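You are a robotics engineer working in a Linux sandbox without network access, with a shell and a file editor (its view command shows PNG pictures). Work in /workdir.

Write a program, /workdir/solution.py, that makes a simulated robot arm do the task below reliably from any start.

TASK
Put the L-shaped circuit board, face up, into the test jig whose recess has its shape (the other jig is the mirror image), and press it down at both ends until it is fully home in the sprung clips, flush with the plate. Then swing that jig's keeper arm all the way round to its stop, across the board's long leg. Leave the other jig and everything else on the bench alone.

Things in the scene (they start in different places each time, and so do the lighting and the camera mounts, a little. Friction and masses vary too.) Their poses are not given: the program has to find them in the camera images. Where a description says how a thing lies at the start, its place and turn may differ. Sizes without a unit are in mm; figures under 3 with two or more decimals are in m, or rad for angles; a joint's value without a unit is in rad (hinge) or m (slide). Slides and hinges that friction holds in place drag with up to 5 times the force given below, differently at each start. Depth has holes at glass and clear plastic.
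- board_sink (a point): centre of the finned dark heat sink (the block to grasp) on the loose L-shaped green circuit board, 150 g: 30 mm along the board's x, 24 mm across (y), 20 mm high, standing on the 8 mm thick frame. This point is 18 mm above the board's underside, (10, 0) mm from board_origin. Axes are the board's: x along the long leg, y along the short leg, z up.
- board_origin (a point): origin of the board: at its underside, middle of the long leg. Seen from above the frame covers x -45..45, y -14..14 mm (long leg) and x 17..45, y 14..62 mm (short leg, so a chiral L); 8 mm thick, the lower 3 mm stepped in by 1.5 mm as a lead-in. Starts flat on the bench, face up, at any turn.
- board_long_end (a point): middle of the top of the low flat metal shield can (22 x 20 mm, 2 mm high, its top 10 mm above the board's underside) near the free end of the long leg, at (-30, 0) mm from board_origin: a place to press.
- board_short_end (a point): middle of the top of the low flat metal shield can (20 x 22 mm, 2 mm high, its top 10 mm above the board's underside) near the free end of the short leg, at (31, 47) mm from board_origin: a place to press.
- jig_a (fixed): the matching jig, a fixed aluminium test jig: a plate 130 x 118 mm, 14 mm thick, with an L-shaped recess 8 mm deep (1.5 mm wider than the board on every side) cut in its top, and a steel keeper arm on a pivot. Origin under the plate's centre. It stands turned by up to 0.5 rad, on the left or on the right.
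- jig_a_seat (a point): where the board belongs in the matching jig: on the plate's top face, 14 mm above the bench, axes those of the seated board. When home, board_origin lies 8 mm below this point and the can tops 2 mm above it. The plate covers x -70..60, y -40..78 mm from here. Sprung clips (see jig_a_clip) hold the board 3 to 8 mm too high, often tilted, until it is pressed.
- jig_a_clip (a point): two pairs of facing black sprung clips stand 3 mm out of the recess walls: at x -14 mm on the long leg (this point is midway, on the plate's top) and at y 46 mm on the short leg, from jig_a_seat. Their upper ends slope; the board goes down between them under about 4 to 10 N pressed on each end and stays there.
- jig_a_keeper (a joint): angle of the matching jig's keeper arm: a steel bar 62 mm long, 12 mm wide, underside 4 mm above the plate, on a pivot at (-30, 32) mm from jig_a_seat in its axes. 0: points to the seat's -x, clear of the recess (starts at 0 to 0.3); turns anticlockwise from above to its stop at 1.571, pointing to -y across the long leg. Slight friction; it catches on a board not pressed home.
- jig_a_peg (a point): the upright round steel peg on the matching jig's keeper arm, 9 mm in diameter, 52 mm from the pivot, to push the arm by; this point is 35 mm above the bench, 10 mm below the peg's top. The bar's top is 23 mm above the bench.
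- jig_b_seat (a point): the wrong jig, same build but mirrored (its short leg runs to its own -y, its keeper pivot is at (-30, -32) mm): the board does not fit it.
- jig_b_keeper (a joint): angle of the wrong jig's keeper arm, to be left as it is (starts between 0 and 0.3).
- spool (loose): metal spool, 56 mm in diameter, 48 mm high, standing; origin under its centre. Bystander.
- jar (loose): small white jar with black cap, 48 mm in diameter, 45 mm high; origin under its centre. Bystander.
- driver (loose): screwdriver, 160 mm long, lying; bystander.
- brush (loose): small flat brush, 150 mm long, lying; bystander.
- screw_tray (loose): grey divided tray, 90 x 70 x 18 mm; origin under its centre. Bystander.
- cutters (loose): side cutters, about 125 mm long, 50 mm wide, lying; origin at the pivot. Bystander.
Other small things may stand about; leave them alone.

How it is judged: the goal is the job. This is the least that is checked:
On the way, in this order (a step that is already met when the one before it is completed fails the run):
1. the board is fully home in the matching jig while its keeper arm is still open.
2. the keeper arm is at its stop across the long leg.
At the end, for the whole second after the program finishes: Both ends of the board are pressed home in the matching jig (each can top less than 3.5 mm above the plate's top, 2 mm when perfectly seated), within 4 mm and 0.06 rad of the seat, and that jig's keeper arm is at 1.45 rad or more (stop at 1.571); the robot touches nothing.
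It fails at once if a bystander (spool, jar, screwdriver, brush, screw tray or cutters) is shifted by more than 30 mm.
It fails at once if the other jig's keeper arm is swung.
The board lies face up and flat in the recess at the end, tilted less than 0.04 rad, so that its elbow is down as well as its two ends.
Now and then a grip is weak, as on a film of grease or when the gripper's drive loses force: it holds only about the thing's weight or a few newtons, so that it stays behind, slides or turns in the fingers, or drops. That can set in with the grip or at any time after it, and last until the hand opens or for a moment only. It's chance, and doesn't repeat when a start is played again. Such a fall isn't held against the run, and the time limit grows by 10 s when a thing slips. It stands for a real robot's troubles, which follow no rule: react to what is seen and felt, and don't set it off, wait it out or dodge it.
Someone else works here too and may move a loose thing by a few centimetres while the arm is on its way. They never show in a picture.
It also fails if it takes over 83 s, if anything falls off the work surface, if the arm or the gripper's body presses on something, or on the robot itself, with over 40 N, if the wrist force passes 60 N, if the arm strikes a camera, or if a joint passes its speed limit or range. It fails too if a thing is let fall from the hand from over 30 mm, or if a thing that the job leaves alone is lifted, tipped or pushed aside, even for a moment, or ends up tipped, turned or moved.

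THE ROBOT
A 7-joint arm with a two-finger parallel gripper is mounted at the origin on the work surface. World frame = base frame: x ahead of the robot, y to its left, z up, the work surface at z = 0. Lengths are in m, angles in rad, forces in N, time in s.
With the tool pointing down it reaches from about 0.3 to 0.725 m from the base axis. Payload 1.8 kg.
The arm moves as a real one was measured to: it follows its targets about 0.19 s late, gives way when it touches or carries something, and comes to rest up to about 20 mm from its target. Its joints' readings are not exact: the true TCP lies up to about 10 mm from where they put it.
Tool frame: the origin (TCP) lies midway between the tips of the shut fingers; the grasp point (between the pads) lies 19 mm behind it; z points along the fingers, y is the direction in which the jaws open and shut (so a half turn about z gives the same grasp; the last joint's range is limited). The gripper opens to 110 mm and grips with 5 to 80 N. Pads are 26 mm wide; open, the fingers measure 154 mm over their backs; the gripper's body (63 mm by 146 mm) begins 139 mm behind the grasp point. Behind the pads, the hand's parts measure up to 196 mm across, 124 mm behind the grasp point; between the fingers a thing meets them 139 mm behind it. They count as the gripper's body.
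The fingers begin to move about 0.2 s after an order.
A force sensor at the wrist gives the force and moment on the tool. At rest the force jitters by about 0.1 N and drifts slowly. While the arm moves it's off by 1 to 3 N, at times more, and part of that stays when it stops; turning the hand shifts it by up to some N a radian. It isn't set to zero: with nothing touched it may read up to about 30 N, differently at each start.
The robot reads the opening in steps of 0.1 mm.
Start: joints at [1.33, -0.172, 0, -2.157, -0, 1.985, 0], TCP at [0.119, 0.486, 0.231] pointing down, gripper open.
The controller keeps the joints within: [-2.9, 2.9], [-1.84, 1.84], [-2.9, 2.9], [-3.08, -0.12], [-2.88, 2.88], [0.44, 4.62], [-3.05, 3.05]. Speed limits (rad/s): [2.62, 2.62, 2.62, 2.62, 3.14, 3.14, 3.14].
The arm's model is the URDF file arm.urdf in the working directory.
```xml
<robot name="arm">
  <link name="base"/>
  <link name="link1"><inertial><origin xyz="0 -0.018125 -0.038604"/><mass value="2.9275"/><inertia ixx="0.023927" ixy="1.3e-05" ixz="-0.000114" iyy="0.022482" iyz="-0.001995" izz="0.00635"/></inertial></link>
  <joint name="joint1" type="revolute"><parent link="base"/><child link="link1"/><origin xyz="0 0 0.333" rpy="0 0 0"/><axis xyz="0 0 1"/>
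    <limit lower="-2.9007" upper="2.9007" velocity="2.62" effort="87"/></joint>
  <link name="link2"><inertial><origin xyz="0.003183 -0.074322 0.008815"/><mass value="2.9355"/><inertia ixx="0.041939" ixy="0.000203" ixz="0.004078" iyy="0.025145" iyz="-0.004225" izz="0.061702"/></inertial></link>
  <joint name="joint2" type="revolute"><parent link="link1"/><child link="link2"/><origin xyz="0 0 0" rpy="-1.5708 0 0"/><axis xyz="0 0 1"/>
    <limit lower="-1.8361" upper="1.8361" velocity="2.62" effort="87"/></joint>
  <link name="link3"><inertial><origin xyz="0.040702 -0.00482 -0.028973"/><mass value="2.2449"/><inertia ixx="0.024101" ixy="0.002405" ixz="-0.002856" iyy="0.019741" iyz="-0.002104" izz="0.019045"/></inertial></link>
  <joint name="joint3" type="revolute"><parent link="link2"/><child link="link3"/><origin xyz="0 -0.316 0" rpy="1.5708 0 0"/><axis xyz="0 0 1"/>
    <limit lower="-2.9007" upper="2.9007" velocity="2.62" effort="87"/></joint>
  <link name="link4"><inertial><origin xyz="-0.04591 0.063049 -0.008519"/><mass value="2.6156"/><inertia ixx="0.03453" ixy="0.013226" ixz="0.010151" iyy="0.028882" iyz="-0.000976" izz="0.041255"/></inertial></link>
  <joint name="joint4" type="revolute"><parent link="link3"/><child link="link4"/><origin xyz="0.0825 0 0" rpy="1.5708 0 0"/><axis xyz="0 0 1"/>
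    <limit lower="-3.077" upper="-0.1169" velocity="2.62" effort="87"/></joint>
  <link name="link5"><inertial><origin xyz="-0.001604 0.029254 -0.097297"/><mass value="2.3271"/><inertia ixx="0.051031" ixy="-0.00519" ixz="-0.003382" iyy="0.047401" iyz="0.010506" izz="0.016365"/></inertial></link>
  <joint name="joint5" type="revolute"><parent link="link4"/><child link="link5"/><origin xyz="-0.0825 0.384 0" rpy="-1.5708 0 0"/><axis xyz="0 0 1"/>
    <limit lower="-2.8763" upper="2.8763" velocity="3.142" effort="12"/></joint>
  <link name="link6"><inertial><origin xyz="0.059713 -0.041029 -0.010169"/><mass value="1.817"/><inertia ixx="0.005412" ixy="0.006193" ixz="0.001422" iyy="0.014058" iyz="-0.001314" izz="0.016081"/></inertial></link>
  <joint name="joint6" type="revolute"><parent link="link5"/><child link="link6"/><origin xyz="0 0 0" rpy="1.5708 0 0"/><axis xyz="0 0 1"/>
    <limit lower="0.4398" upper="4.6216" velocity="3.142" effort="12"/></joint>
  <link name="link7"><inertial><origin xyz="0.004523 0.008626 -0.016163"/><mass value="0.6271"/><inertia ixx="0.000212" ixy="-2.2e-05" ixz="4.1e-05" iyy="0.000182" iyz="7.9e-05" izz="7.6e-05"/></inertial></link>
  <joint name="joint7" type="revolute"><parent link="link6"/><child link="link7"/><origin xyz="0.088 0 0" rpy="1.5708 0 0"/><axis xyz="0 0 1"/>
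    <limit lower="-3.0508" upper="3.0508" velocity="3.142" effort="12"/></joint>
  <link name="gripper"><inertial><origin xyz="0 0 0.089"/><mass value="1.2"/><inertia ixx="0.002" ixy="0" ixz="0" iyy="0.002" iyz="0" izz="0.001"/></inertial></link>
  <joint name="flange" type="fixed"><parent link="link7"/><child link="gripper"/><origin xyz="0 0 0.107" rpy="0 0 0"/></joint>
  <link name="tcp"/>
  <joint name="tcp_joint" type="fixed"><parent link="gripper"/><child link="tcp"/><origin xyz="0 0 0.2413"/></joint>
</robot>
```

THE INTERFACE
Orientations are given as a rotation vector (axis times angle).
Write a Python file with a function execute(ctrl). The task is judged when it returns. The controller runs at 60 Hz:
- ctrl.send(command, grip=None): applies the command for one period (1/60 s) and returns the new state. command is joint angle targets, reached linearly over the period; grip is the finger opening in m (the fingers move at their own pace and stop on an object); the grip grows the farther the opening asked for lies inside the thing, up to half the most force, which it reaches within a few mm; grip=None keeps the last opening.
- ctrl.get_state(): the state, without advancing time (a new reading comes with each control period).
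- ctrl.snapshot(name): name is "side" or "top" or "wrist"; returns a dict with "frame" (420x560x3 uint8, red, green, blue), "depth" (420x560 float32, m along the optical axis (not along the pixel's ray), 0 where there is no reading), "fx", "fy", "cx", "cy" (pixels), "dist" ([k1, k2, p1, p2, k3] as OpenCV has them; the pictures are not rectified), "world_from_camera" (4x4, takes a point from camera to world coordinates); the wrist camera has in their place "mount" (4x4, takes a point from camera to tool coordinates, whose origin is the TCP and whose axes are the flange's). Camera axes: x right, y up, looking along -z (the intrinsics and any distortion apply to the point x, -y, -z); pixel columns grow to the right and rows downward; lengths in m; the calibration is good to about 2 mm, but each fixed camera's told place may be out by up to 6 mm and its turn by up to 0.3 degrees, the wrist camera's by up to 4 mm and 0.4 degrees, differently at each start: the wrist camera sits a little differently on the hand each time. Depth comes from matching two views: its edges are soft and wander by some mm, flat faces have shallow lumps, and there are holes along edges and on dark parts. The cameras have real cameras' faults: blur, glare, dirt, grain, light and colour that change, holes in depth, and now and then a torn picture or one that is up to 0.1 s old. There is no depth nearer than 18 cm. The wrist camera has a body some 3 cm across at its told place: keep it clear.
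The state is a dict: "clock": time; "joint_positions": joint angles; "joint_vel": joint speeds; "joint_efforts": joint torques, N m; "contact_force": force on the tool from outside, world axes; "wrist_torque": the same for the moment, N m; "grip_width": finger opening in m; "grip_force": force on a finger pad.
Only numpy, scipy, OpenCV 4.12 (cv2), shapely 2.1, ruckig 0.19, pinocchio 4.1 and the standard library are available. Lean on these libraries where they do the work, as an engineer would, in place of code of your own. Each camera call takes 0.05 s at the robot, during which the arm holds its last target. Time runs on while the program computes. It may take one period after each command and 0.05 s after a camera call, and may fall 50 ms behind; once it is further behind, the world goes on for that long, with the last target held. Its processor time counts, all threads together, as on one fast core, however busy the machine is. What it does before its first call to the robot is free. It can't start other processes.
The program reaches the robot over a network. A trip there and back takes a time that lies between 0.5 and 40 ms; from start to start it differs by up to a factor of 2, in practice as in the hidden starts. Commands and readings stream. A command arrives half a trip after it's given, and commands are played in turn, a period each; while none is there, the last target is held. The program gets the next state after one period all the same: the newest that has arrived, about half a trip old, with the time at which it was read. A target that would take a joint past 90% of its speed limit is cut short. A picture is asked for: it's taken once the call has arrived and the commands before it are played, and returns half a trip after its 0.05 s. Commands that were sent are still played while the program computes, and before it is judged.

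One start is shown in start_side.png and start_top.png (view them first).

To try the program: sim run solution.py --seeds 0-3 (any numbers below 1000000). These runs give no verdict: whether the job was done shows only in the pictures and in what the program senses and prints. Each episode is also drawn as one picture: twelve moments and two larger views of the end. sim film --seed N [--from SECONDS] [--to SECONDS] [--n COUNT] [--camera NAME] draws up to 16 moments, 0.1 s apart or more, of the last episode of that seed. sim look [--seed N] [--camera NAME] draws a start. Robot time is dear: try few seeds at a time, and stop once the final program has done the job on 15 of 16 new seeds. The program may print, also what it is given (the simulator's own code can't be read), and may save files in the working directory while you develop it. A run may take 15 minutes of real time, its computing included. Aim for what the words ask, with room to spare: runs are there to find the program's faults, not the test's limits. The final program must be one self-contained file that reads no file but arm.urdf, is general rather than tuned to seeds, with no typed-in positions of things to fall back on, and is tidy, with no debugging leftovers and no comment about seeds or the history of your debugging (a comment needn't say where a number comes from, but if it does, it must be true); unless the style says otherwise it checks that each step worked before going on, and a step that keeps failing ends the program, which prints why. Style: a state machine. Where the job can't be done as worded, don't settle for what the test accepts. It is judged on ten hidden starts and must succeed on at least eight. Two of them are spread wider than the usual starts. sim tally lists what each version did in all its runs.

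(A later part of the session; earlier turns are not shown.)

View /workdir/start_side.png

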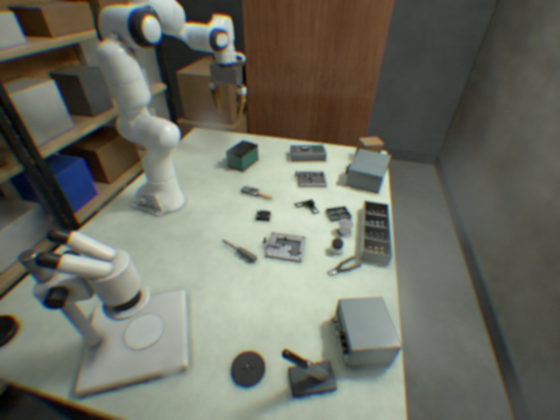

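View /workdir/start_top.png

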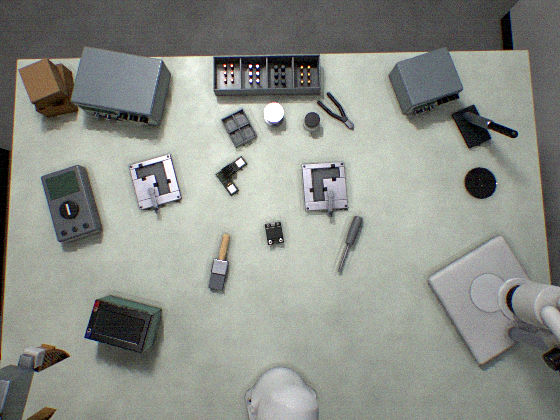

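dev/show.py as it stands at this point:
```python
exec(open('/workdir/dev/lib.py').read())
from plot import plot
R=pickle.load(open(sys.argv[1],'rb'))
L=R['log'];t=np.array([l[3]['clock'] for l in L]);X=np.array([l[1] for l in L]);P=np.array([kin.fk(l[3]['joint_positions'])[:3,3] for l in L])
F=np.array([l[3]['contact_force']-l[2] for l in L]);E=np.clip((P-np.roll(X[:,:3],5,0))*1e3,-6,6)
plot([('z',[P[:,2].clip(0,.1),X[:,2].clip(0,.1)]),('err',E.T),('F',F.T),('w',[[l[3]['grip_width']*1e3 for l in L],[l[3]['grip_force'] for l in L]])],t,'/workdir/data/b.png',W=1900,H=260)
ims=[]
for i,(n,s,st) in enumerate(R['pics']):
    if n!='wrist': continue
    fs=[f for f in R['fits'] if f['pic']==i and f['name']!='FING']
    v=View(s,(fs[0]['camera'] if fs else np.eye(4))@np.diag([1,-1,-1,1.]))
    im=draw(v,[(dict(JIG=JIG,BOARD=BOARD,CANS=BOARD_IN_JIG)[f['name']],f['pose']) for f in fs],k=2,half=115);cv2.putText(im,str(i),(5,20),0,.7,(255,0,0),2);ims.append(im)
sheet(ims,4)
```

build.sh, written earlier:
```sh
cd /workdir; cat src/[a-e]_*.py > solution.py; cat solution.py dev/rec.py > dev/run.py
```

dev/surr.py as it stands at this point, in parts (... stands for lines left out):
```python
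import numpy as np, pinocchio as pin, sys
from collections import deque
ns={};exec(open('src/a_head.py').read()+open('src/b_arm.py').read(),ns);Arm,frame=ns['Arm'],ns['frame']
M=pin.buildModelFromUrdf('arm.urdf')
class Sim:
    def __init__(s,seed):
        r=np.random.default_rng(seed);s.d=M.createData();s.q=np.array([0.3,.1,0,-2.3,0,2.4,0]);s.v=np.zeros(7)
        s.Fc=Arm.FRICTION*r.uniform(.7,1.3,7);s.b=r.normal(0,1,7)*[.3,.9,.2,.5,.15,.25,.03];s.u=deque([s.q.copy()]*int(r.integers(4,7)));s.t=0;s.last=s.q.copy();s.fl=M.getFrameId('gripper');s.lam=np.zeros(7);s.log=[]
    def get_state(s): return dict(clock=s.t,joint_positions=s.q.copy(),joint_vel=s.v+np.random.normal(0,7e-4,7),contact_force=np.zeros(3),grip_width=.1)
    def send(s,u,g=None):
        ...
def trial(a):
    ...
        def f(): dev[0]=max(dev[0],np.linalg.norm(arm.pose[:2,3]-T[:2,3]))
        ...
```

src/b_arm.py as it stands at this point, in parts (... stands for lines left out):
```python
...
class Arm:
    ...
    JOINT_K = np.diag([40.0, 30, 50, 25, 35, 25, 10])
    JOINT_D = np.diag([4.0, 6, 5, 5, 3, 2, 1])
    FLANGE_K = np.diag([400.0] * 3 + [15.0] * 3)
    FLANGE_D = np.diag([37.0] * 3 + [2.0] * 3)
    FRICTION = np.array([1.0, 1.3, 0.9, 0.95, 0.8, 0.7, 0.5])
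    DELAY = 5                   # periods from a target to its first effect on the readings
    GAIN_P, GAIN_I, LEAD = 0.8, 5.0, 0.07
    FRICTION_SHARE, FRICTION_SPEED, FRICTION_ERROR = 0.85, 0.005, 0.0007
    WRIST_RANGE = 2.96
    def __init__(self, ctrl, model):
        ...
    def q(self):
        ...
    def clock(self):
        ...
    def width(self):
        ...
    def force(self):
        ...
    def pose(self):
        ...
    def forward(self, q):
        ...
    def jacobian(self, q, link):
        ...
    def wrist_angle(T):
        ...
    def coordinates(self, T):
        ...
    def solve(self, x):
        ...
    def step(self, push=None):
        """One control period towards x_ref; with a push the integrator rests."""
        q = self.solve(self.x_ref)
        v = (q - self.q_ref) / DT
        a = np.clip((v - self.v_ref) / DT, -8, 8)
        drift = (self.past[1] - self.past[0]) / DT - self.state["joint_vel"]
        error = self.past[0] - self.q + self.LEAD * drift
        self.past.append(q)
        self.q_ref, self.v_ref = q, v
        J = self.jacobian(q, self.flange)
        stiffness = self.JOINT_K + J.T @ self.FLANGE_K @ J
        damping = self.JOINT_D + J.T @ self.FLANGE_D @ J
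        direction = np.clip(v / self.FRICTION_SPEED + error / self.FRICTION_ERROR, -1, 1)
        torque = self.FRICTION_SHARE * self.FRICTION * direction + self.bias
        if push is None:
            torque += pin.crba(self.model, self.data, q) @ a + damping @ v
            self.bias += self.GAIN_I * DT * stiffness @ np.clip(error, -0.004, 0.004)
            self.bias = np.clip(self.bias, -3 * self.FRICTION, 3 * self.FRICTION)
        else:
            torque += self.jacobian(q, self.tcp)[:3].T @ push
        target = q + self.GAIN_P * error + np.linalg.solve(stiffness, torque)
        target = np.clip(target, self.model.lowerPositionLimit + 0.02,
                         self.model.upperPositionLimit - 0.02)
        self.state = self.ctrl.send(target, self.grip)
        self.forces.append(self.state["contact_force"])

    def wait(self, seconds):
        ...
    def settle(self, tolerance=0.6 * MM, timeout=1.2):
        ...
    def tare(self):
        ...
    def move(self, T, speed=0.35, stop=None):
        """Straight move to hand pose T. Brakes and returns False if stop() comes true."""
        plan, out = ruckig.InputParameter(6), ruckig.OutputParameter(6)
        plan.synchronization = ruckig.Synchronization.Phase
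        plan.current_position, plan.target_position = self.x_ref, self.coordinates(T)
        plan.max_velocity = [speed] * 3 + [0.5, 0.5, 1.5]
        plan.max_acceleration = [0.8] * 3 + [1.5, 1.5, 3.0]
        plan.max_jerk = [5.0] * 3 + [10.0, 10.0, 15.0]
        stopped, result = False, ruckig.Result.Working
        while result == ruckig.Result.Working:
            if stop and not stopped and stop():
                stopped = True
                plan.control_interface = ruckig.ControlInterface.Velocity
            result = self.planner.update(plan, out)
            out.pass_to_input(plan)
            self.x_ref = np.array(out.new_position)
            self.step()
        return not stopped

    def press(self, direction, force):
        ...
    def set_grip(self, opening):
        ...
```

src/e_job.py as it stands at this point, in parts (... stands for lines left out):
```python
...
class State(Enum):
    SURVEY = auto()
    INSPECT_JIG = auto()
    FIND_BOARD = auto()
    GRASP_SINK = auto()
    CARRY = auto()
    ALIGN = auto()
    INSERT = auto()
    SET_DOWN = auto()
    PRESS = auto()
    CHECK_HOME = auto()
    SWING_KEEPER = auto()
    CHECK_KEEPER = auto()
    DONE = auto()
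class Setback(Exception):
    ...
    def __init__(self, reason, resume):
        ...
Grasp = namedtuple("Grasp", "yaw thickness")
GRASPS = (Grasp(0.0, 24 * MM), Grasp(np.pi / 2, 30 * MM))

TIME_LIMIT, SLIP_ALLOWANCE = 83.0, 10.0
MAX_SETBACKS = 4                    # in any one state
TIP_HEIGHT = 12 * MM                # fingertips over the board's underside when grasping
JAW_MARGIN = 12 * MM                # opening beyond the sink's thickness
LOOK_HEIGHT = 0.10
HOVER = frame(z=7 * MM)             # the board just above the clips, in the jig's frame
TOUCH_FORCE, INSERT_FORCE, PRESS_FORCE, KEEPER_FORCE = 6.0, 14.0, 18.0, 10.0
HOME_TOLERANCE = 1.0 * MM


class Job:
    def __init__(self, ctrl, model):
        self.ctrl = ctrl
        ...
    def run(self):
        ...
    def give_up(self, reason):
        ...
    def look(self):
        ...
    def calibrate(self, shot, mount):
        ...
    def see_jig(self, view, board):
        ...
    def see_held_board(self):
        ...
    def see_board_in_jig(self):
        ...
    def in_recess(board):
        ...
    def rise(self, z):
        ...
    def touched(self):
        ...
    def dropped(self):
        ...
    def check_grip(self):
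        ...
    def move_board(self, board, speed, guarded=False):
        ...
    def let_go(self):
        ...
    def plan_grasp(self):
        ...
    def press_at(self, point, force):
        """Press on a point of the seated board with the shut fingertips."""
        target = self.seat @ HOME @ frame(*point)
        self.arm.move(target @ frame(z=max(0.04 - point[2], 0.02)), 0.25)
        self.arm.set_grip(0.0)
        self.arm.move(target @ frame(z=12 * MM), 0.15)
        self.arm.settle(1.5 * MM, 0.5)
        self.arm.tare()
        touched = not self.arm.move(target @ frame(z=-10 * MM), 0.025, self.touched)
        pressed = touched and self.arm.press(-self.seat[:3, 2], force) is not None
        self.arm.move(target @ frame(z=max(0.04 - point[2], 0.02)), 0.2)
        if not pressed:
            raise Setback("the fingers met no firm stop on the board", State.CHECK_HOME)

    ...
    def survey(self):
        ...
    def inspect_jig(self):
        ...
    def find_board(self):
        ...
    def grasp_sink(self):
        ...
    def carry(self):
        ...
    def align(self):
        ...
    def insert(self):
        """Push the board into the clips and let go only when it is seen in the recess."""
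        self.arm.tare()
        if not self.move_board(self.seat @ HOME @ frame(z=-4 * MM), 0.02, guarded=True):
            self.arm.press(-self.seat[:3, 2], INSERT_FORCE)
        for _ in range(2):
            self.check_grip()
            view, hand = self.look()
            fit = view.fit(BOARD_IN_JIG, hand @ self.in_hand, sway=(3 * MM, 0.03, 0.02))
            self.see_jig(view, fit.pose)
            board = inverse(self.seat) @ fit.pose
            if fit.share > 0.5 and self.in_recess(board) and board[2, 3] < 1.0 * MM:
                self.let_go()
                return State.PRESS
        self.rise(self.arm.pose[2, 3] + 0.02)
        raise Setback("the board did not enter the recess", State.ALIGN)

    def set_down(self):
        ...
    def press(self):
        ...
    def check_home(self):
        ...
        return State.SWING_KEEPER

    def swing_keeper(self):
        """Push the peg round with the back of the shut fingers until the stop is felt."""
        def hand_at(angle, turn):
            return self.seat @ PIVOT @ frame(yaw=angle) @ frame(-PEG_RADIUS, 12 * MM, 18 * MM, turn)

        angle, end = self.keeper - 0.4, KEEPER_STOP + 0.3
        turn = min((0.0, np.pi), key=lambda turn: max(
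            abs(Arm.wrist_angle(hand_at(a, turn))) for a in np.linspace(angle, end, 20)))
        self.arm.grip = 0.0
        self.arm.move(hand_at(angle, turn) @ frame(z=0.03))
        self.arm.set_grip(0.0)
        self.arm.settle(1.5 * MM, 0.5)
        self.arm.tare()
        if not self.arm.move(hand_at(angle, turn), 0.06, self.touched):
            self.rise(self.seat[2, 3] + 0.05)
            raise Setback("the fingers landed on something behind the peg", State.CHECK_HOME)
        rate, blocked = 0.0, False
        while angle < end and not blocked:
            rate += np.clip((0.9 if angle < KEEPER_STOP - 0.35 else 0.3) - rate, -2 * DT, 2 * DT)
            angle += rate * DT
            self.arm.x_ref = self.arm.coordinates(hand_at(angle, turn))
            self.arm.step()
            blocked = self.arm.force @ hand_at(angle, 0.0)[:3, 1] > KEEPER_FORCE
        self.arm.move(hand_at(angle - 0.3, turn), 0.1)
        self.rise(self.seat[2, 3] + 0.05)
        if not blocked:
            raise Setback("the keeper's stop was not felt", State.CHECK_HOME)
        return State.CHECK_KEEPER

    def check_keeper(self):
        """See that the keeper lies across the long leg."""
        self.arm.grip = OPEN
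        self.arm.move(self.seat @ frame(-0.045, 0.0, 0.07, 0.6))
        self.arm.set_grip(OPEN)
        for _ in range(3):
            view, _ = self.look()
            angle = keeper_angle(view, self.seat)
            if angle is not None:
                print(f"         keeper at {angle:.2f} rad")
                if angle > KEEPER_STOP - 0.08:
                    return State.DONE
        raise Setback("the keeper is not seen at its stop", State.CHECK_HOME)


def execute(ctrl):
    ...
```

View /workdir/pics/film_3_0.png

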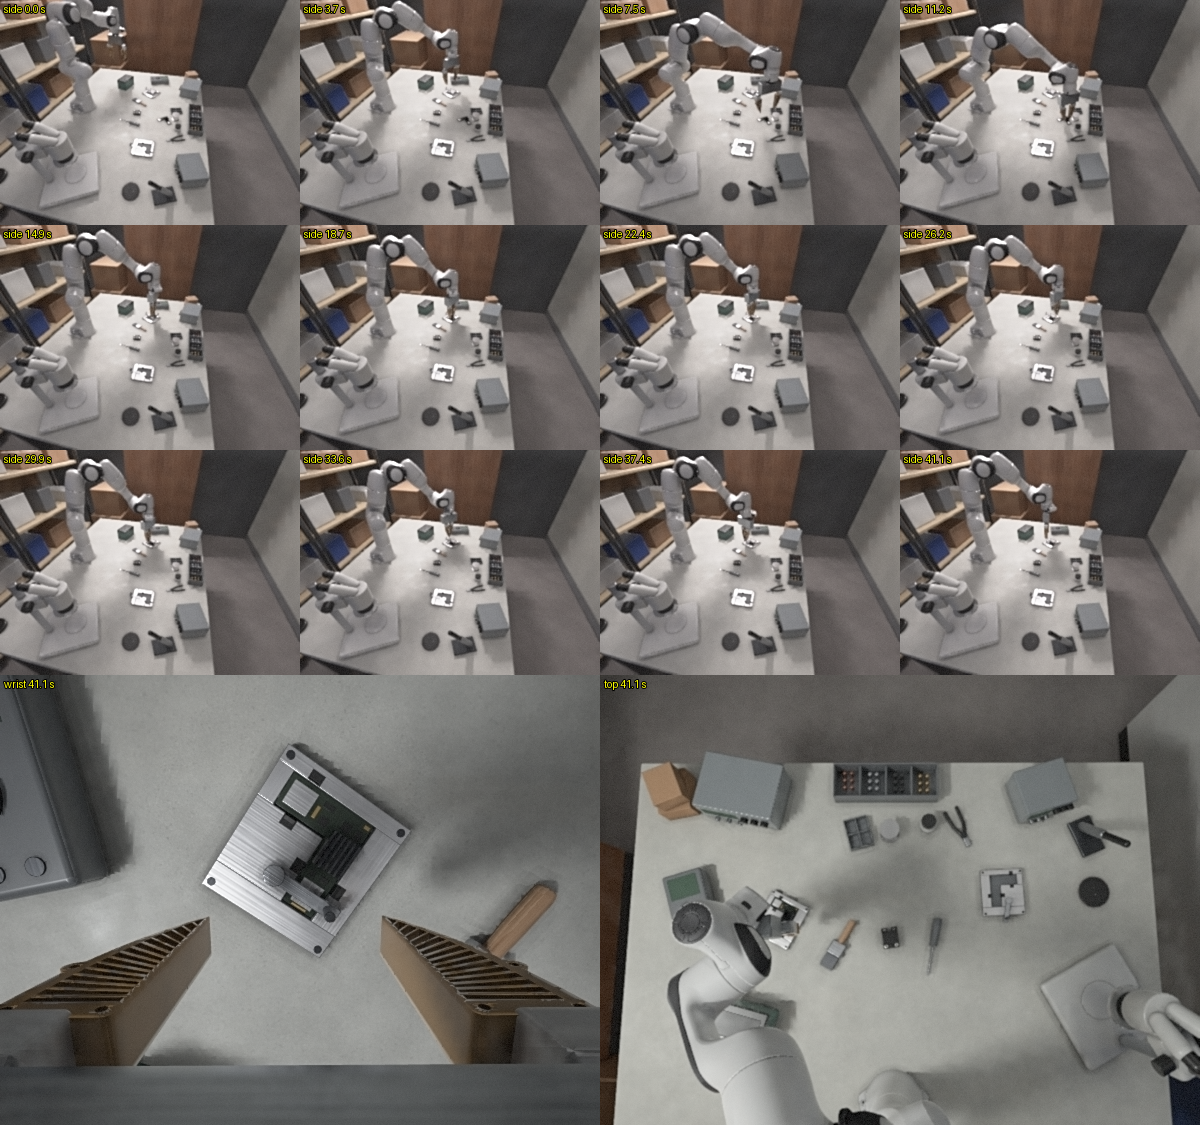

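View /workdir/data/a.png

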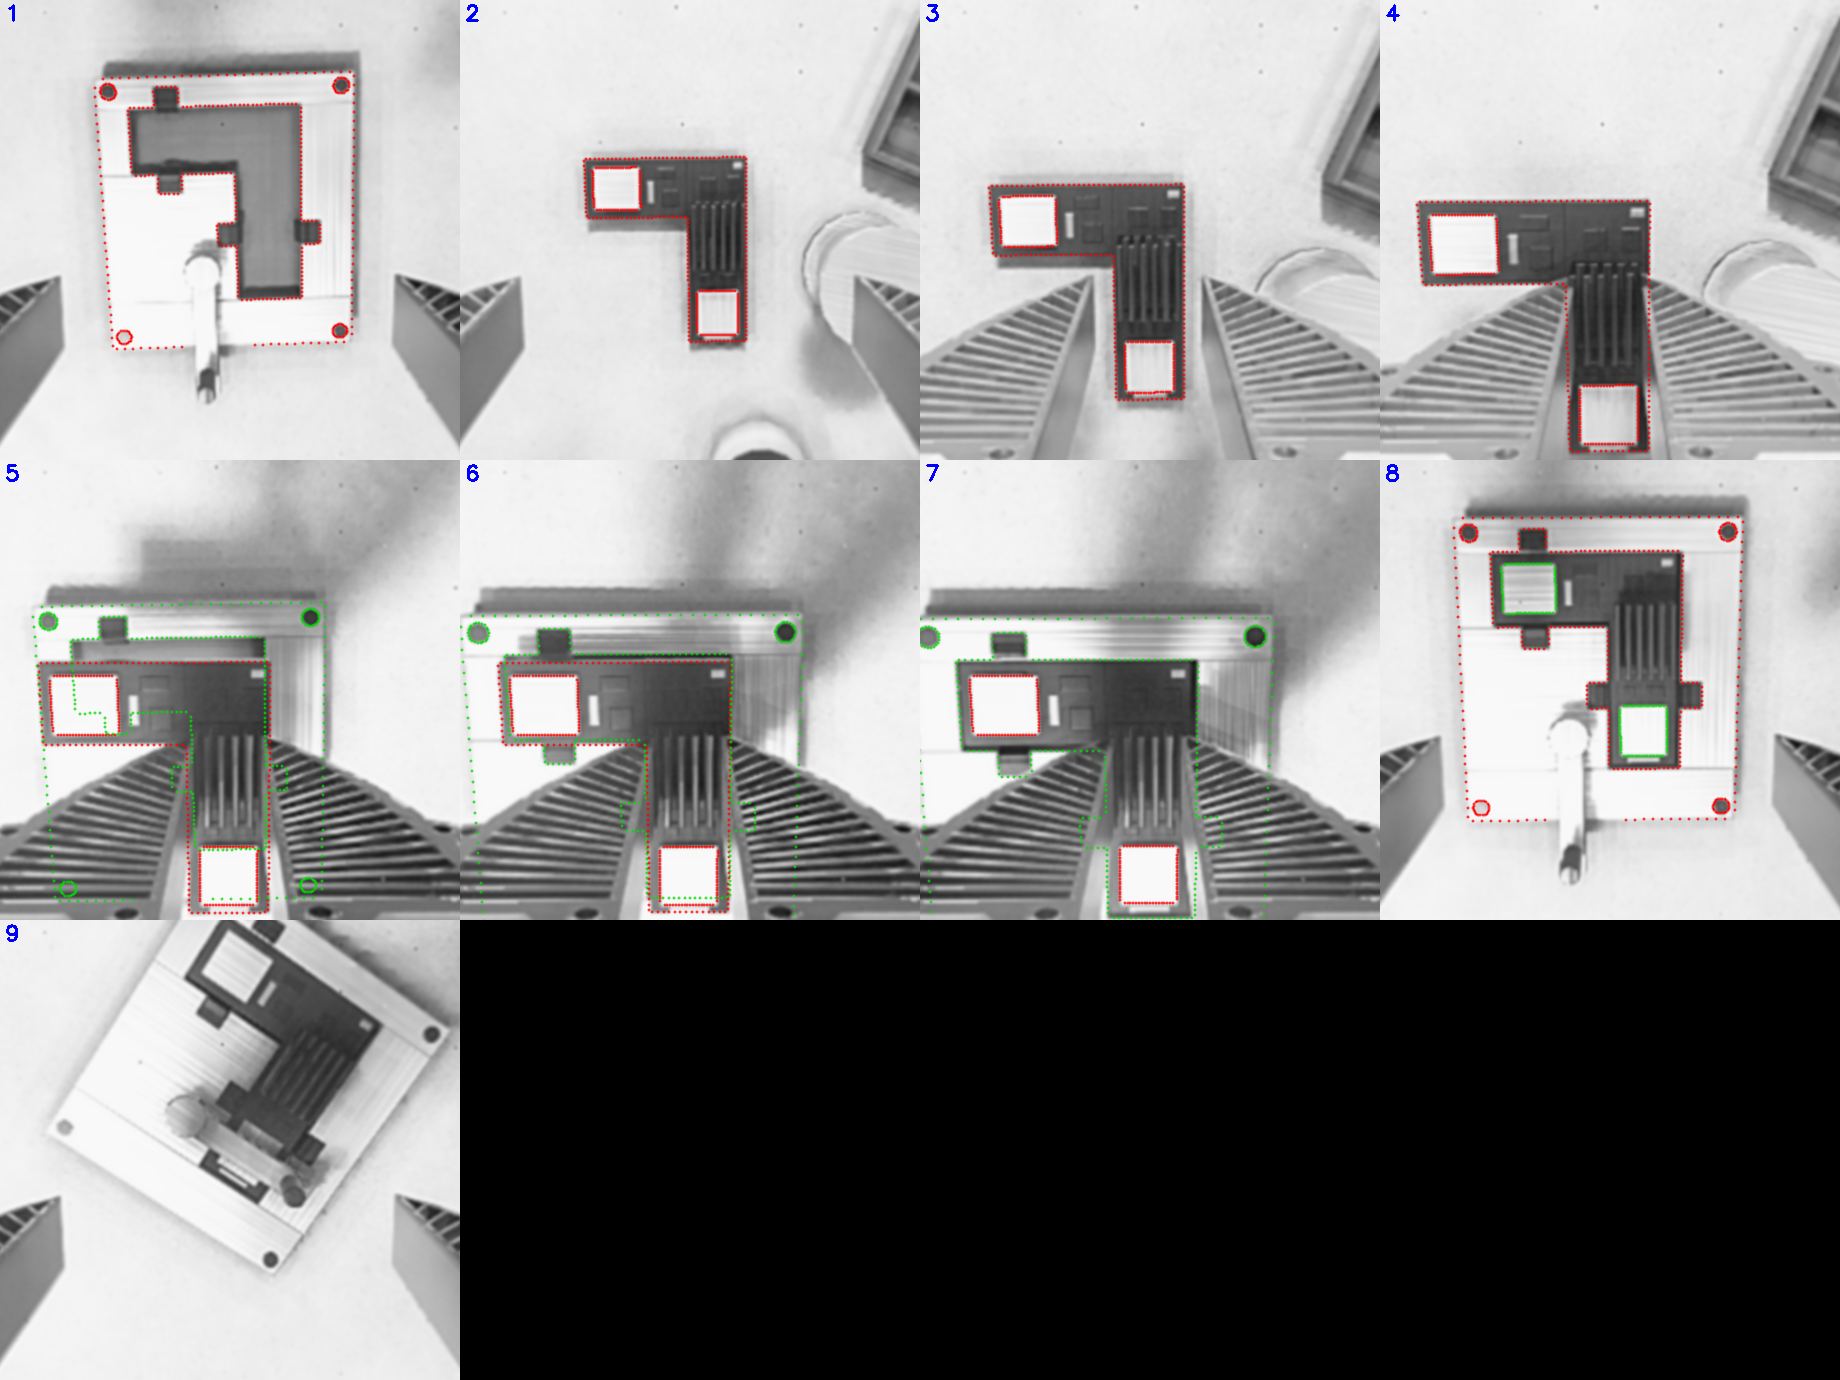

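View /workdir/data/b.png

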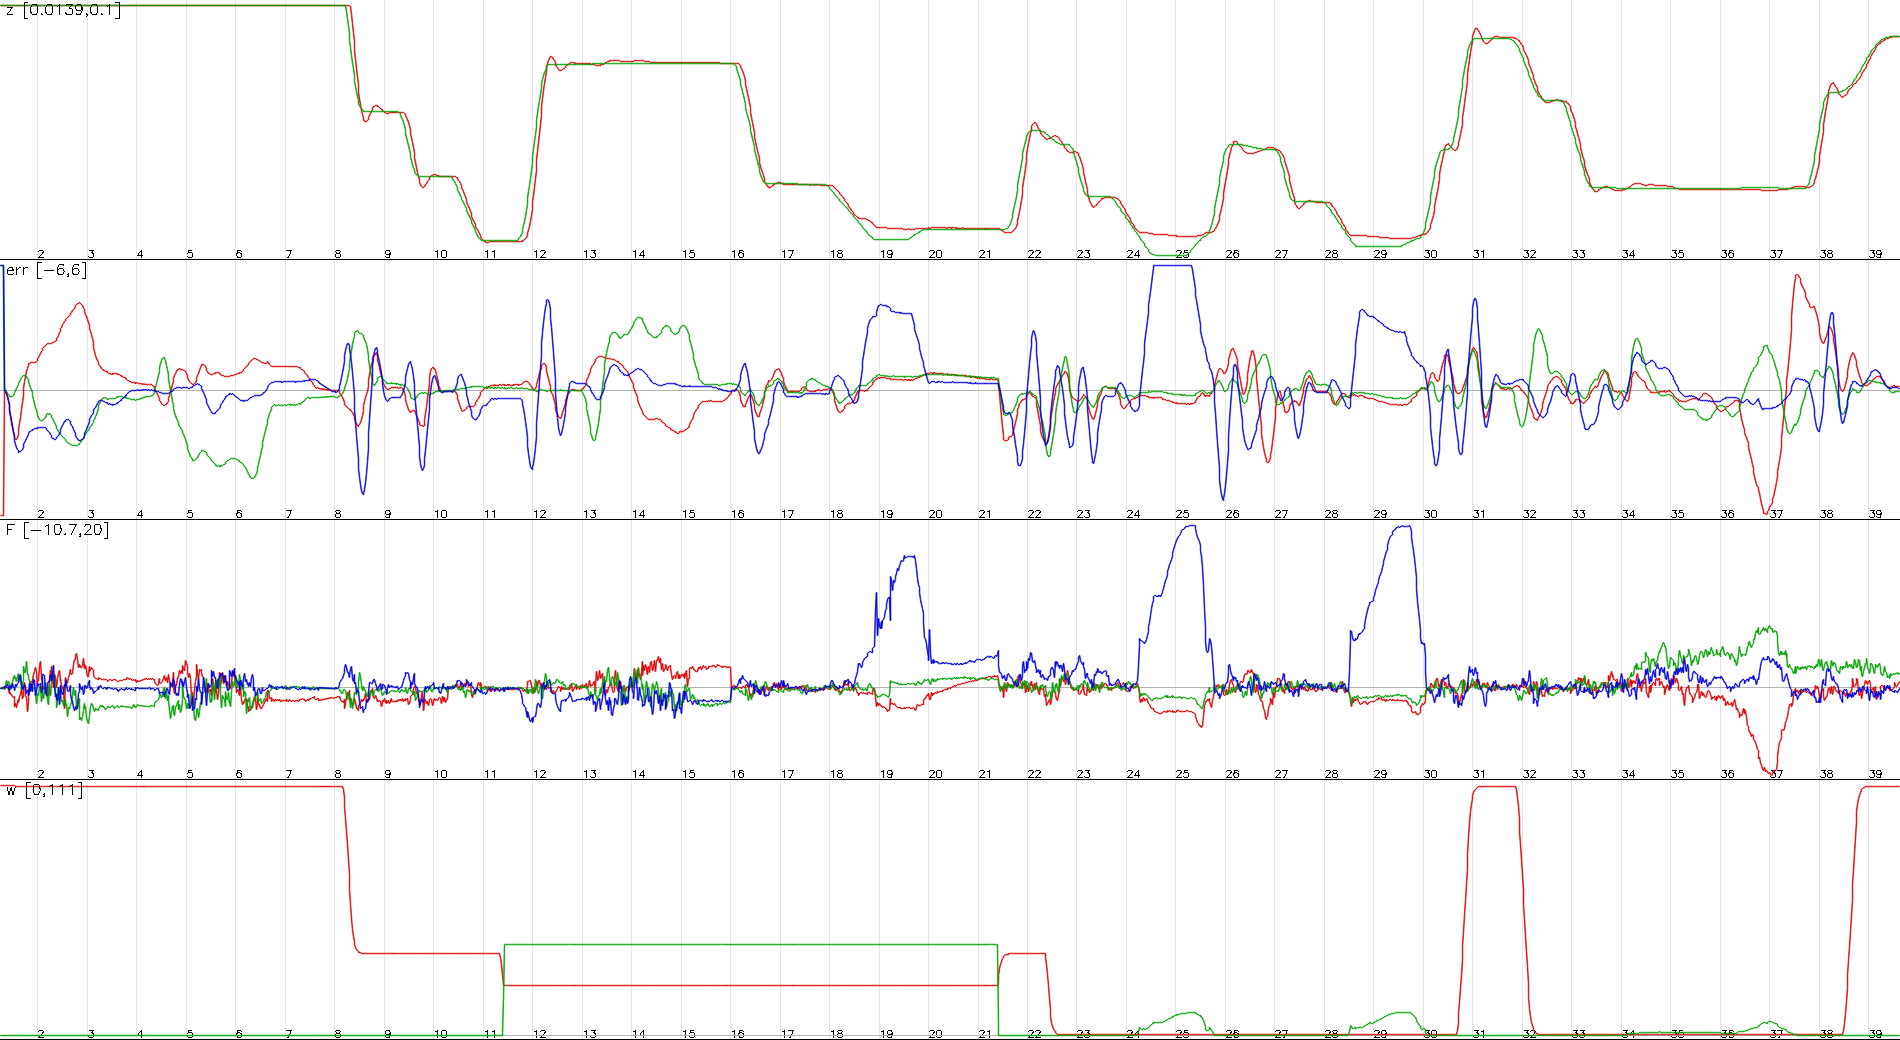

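```bash
cd /workdir; cat > dev/ed.py <<'E'
def ed(f,*pairs):
    s=open(f).read()
    for a,b in zip(pairs[::2],pairs[1::2]):
        assert s.count(a)==1,(s.count(a),a); s=s.replace(a,b)
    open(f,'w').write(s)
E
python - <<'E'
import sys;sys.path.insert(0,'dev');from ed import ed
ed('src/b_arm.py',"[0.8] * 3 + [1.5, 1.5, 3.0]","[0.6] * 3 + [1.5, 1.5, 3.0]","[5.0] * 3 + [10.0","[2.0] * 3 + [10.0",
"pin.crba(self.model, self.data, q) @ a + damping","pin.crba(self.model, self.data, q) @ a + self.ROTOR_INERTIA * a + damping",
"    DELAY = 5 ","    ROTOR_INERTIA = 0.1\n    DELAY = 5 ")
ed('src/e_job.py',"frame(z=-10 * MM), 0.025","frame(z=-20 * MM), 0.025","HOME @ frame(z=-4 * MM)","HOME @ frame(z=-15 * MM)",
"6.0, 14.0, 18.0, 10.0","5.0, 14.0, 18.0, 9.0","KEEPER_STOP + 0.3\n","KEEPER_STOP + 0.35\n",
'behind the peg", State.CHECK_HOME','behind the peg", State.CHECK_KEEPER',
'''        if not blocked:
            raise Setback("the keeper's stop was not felt", State.CHECK_HOME)
''','',
"        rate, blocked = 0.0, False\n","        rate, blocked = 0.0, False\n        limit = KEEPER_FORCE + 4.0 * self.setbacks[State.CHECK_KEEPER]\n",
"[:3, 1] > KEEPER_FORCE","[:3, 1] > limit",
'''                    return State.DONE
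        raise Setback("the keeper is not seen at its stop", State.CHECK_HOME)''','''                    return State.DONE
                self.keeper = angle
        raise Setback("the keeper is not seen at its stop", State.SWING_KEEPER)''')
E
sh dev/build.sh; sim run dev/run.py --seeds 1-4
```

```text
seed 1: stopped at 83.00 s: out of time (83.0 s, 1.96 s of it while the program computed)
  peaks (forces smoothed over 0.04 s; joint_speed as a share of its limit): {'wrist_N': 20.2, 'joint_speed': 0.58}
  printed:
      0.0 s  SURVEY
      0.0 s  INSPECT_JIG
               fit 1 FING 0.86 95 moved [-0.8  4.1 -1.8] [ 2.  1. 29.]
               fit 1 JIG 0.94 376 moved [ 0.1  0.4 -0.1] [ 0. -0. 10.]
      4.7 s  FIND_BOARD
               fit 2 FING 1.00 110 moved [-1.7  3.   1.8] [-4.  8.  3.]
               fit 2 BOARD 0.90 256 moved [-0.2 -1.4  0.1] [ -8.  -7. -31.]
      8.4 s  GRASP_SINK
               fit 3 BOARD 0.92 207 moved [-0.6 -1.7  0.1] [-10.   5.   1.]
     13.1 s  CARRY
               fit 4 BOARD 0.99 206 moved [ 0.4 -1.3 -0.2] [-12. -17.   2.]
     17.4 s  ALIGN
               fit 5 BOARD 0.75 158 moved [-0.6  0.7 -0.3] [12.  8. -9.]
               fit 5 JIG 0.91 159 moved [ 2.4 -1.8 -2.4] [ 12.   2. -10.]
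               fit 6 BOARD 0.60 128 moved [ 0.   0.1 -0.3] [ 2. -7. -1.]
               fit 7 BOARD 0.64 136 moved [ 0.1 -0.  -0.1] [ -5. -11.  -1.]
               fit 8 BOARD 0.63 134 moved [ 0.   0.1 -0.4] [ 3. -8. -1.]
             setback: the board has shifted too far in the fingers
     19.9 s  SET_DOWN
     27.9 s  FIND_BOARD
               fit 9 BOARD 0.90 256 moved [ 0.9 -0.5  0. ] [ -5.  -6. -28.]
     30.4 s  GRASP_SINK
               fit 10 BOARD 0.95 211 moved [-0.3 -1.6  0.3] [-9.  6.  3.]
     35.1 s  CARRY
               fit 11 BOARD 1.00 208 moved [ 0.3 -1.2 -0.4] [ -8. -14.   1.]
     39.3 s  ALIGN
               fit 12 BOARD 0.70 146 moved [-0.4  0.3  0.1] [-3.  1. -6.]
               fit 12 JIG 0.87 170 moved [ 0.6 -0.1  0.2] [-5.  2.  7.]
               fit 13 BOARD 0.63 132 moved [ 0.   0.2 -0.2] [ 9. -0. -0.]
               fit 14 BOARD 0.64 134 moved [ 0.1  0.1 -0.2] [ 7.  0. -0.]
               fit 15 BOARD 0.59 126 moved [-0.5  0.9 -0.2] [15.  9. -1.]
             setback: the board has shifted too far in the fingers
     42.1 s  SET_DOWN
     50.0 s  FIND_BOARD
               fit 16 BOARD 0.96 274 moved [ 1.  -0.2 -0. ] [ -5.  -8. -22.]
     52.6 s  GRASP_SINK
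               fit 17 BOARD 0.96 271 moved [ 0.1 -1.5 -0.9] [ -2. -30.  -2.]
     56.5 s  CARRY
               fit 18 BOARD 0.96 228 moved [-0.7  0.   0.1] [ -3.   0. -18.]
     60.8 s  ALIGN
               fit 19 BOARD 0.98 245 moved [-0.2  0.2  0.1] [ 2.  4. -2.]
               fit 19 JIG 0.90 108 moved [ 0.7  0.1 -0.1] [ -6. -15.  -1.]
               fit 20 BOARD 0.76 188 moved [ 0.1 -0.1  0.1] [-2. -2.  0.]
               fit 20 JIG 0.83 81 moved [-0.1  0.6  0. ] [ 3. -1.  3.]
     64.1 s  INSERT
               fit 21 CANS 1.00 147 moved [0.2 0.1 0.2] [ 7. -0.  4.]
               fit 21 JIG 0.80 77 moved [-0.2  0.2 -0.3] [ 0.  0. -1.]
     68.7 s  PRESS
     78.2 s  CHECK_HOME
               fit 22 JIG 0.89 231 moved [-0.5 -1.5  0.7] [ 1.  5. -2.]
               fit 22 CANS 0.94 143 moved [ 1.3 -0.6  0.2] [-9. -9.  5.]
             long end, short end and elbow above home (mm): [-0.   0.1  0.7]
     79.7 s  SWING_KEEPER
    rec /workdir/data/r63484.pkl
seed 2: ran (42.67 s, 1.5 s of it while the program computed)
  peaks (forces smoothed over 0.04 s; joint_speed as a share of its limit): {'wrist_N': 20.16, 'joint_speed': 0.43}; upsets: ['board was moved 19 mm at 5.9 s']
  printed:
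      0.0 s  SURVEY
      0.0 s  INSPECT_JIG
               fit 1 FING 1.00 110 moved [-2.3 -0.6  0.6] [-1.  0. -3.]
               fit 1 JIG 0.93 370 moved [ 0.4  1.2 -0.1] [  0.   2. -11.]
      4.6 s  FIND_BOARD
               fit 2 BOARD 0.92 260 moved [-1.6  0.3  0.1] [ -5.  -3. -13.]
      7.2 s  GRASP_SINK
               fit 3 BOARD 0.92 259 moved [-0.3 -0.8 -0.3] [ -1. -10.  -1.]
     11.0 s  CARRY
               fit 4 BOARD 0.95 235 moved [ 0.1 -0.   0.4] [-6.  3.  1.]
     14.7 s  ALIGN
               fit 5 BOARD 0.83 206 moved [-0.2  0.  -0.2] [-6. -9. -2.]
               fit 5 JIG 0.92 110 moved [ 0.2  0.6 -0.4] [ 1. -1.  2.]
               fit 6 BOARD 0.80 198 moved [ 0.3 -0.1  0.3] [ 2. 10.  2.]
               fit 6 JIG 0.94 96 moved [-1.2  0.5 -0. ] [-0.  2. -2.]
     17.8 s  INSERT
               fit 7 CANS 0.92 140 moved [0.  0.2 0.1] [ 3.  0. -0.]
               fit 7 JIG 0.91 88 moved [-0.3  0.1 -0. ] [0. 1. 2.]
     22.4 s  PRESS
     31.7 s  CHECK_HOME
               fit 8 JIG 0.93 237 moved [ 0.9 -0.8  0.7] [-0. -1. -1.]
               fit 8 CANS 1.00 152 moved [0.9 0.5 0.2] [-10. -10.   2.]
             long end, short end and elbow above home (mm): [-0.1 -0.   0.7]
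     32.8 s  SWING_KEEPER
     39.9 s  CHECK_KEEPER
             keeper at 1.61 rad
     41.2 s  done: the board is home and the keeper is at its stop
    rec /workdir/data/r77778.pkl
seed 3: ran (41.55 s, 1.55 s of it while the program computed)
  peaks (forces smoothed over 0.04 s; joint_speed as a share of its limit): {'wrist_N': 19.95, 'joint_speed': 0.58}; upsets: ['board was moved 25 mm at 2.6 s']
  printed:
      0.0 s  SURVEY
      0.0 s  INSPECT_JIG
               fit 1 FING 1.00 110 moved [-0.3  0.4  2.7] [ 2. 17. -0.]
               fit 1 JIG 0.92 367 moved [ 0.8 -0.1  0. ] [ 0. -3. 10.]
      4.9 s  FIND_BOARD
               fit 2 BOARD 0.93 265 moved [2.5 0.  0.1] [-5. -4. 19.]
      7.2 s  GRASP_SINK
               fit 3 BOARD 0.90 255 moved [ 0.1  1.8 -0.6] [ -4. -22.  -2.]
     11.0 s  CARRY
               fit 4 BOARD 0.81 200 moved [-0.  -0.   1.2] [-7. 25.  2.]
     14.0 s  ALIGN
               fit 5 BOARD 0.81 203 moved [-0.  -0.  -0.4] [ 3. -9.  0.]
               fit 5 JIG 0.91 112 moved [ 0.4  1.4 -1.2] [ -4. -15.   5.]
               fit 6 BOARD 0.80 198 moved [ 0.1 -0.   0.1] [-1.  4.  1.]
               fit 6 JIG 0.95 93 moved [-0.7  0.7  0.2] [ 5.  4. -3.]
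     16.9 s  INSERT
               fit 7 CANS 1.00 152 moved [-0.3  0.  -0.3] [ 5.  5. -1.]
               fit 7 JIG 0.87 78 moved [-0.3  0.3 -0.1] [-2.  1. -0.]
     21.4 s  PRESS
     30.6 s  CHECK_HOME
               fit 8 JIG 0.93 274 moved [ 0.6 -1.9  1.2] [ 0. 12. -1.]
               fit 8 CANS 1.00 152 moved [ 0.7 -0.4  0.3] [-12.  -7.  -9.]
             long end, short end and elbow above home (mm): [ 0.1 -0.   0.8]
     31.8 s  SWING_KEEPER
     38.8 s  CHECK_KEEPER
             keeper at 1.59 rad
     40.1 s  done: the board is home and the keeper is at its stop
    rec /workdir/data/r8075.pkl
seed 4: ran (38.48 s, 1.49 s of it while the program computed)
  peaks (forces smoothed over 0.04 s; joint_speed as a share of its limit): {'wrist_N': 19.96, 'joint_speed': 0.43}
  printed:
      0.0 s  SURVEY
      0.0 s  INSPECT_JIG
               fit 1 FING 1.00 110 moved [ 1.7  0.4 -1.9] [-5. -1.  5.]
               fit 1 JIG 0.97 386 moved [-0.5  2.   0.1] [  1.  -1. -22.]
      3.5 s  FIND_BOARD
               fit 2 BOARD 1.00 285 moved [-1.3 -0.1  0.1] [-7.  0. -1.]
      5.2 s  GRASP_SINK
               fit 3 BOARD 1.00 283 moved [-0.9  0.3  0.1] [-6.  1.  1.]
      8.8 s  CARRY
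               fit 4 BOARD 0.98 239 moved [-0.5 -0.2  0.3] [1. 4. 0.]
     11.7 s  ALIGN
               fit 5 BOARD 0.90 211 moved [-0.  -0.   0.1] [-1.  2. -0.]
               fit 5 JIG 1.00 115 moved [-0.2  1.  -0.6] [  3. -11.   0.]
               fit 6 BOARD 0.74 175 moved [ 0.1 -0.   0.2] [-3.  0.  1.]
               fit 6 JIG 0.97 91 moved [-0.9 -0.2 -0.1] [-3.  2.  1.]
     13.8 s  INSERT
               fit 7 CANS 1.00 139 moved [-0.2  0.  -0.2] [3. 7. 0.]
               fit 7 JIG 0.92 91 moved [-0.2 -0.2  0. ] [2. 0. 1.]
     18.4 s  PRESS
     27.7 s  CHECK_HOME
               fit 8 JIG 0.93 236 moved [ 0.7 -0.   0.8] [-2.  9. -1.]
               fit 8 CANS 1.00 152 moved [0.6 0.6 0.2] [-13. -11.   3.]
             long end, short end and elbow above home (mm): [-0.2 -0.1  0.8]
     28.8 s  SWING_KEEPER
     35.7 s  CHECK_KEEPER
             keeper at 1.61 rad
     37.0 s  done: the board is home and the keeper is at its stop
    rec /workdir/data/r74044.pkl
seed 1 drawn, picture: /workdir/pics/film_7_1.png
seed 2 drawn, picture: /workdir/pics/film_7_2.png
seed 3 drawn, picture: /workdir/pics/film_7_3.png
seed 4 drawn, picture: /workdir/pics/film_7_4.png
4 run
```

```bash
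cd /workdir; python dev/show.py data/r63484.pkl; python -c "
import cv2;a=cv2.imread('data/a.png');cv2.imwrite('data/a.png',a[:920])"; sim tally
```

View /workdir/data/a.png

View /workdir/data/b.png

```text
version 1, dev/probe0.py: 1 runs, on seeds 0; peak wrist force 0 N, highest fall 0 mm, largest shift of a thing to be left alone 0 mm
version 2, dev/probe1.py: 1 runs, on seeds 0; peak wrist force 1 N, highest fall 0 mm, largest shift of a thing to be left alone 0 mm
version 3, dev/run.py: 1 runs, on seeds 0; peak wrist force 20 N, highest fall 0 mm, largest shift of a thing to be left alone 0 mm
version 4, dev/run.py: 4 runs, on seeds 1-4; peak wrist force 20 N, highest fall 0 mm, largest shift of a thing to be left alone 0 mm
The program as it stands hasn't run.
```

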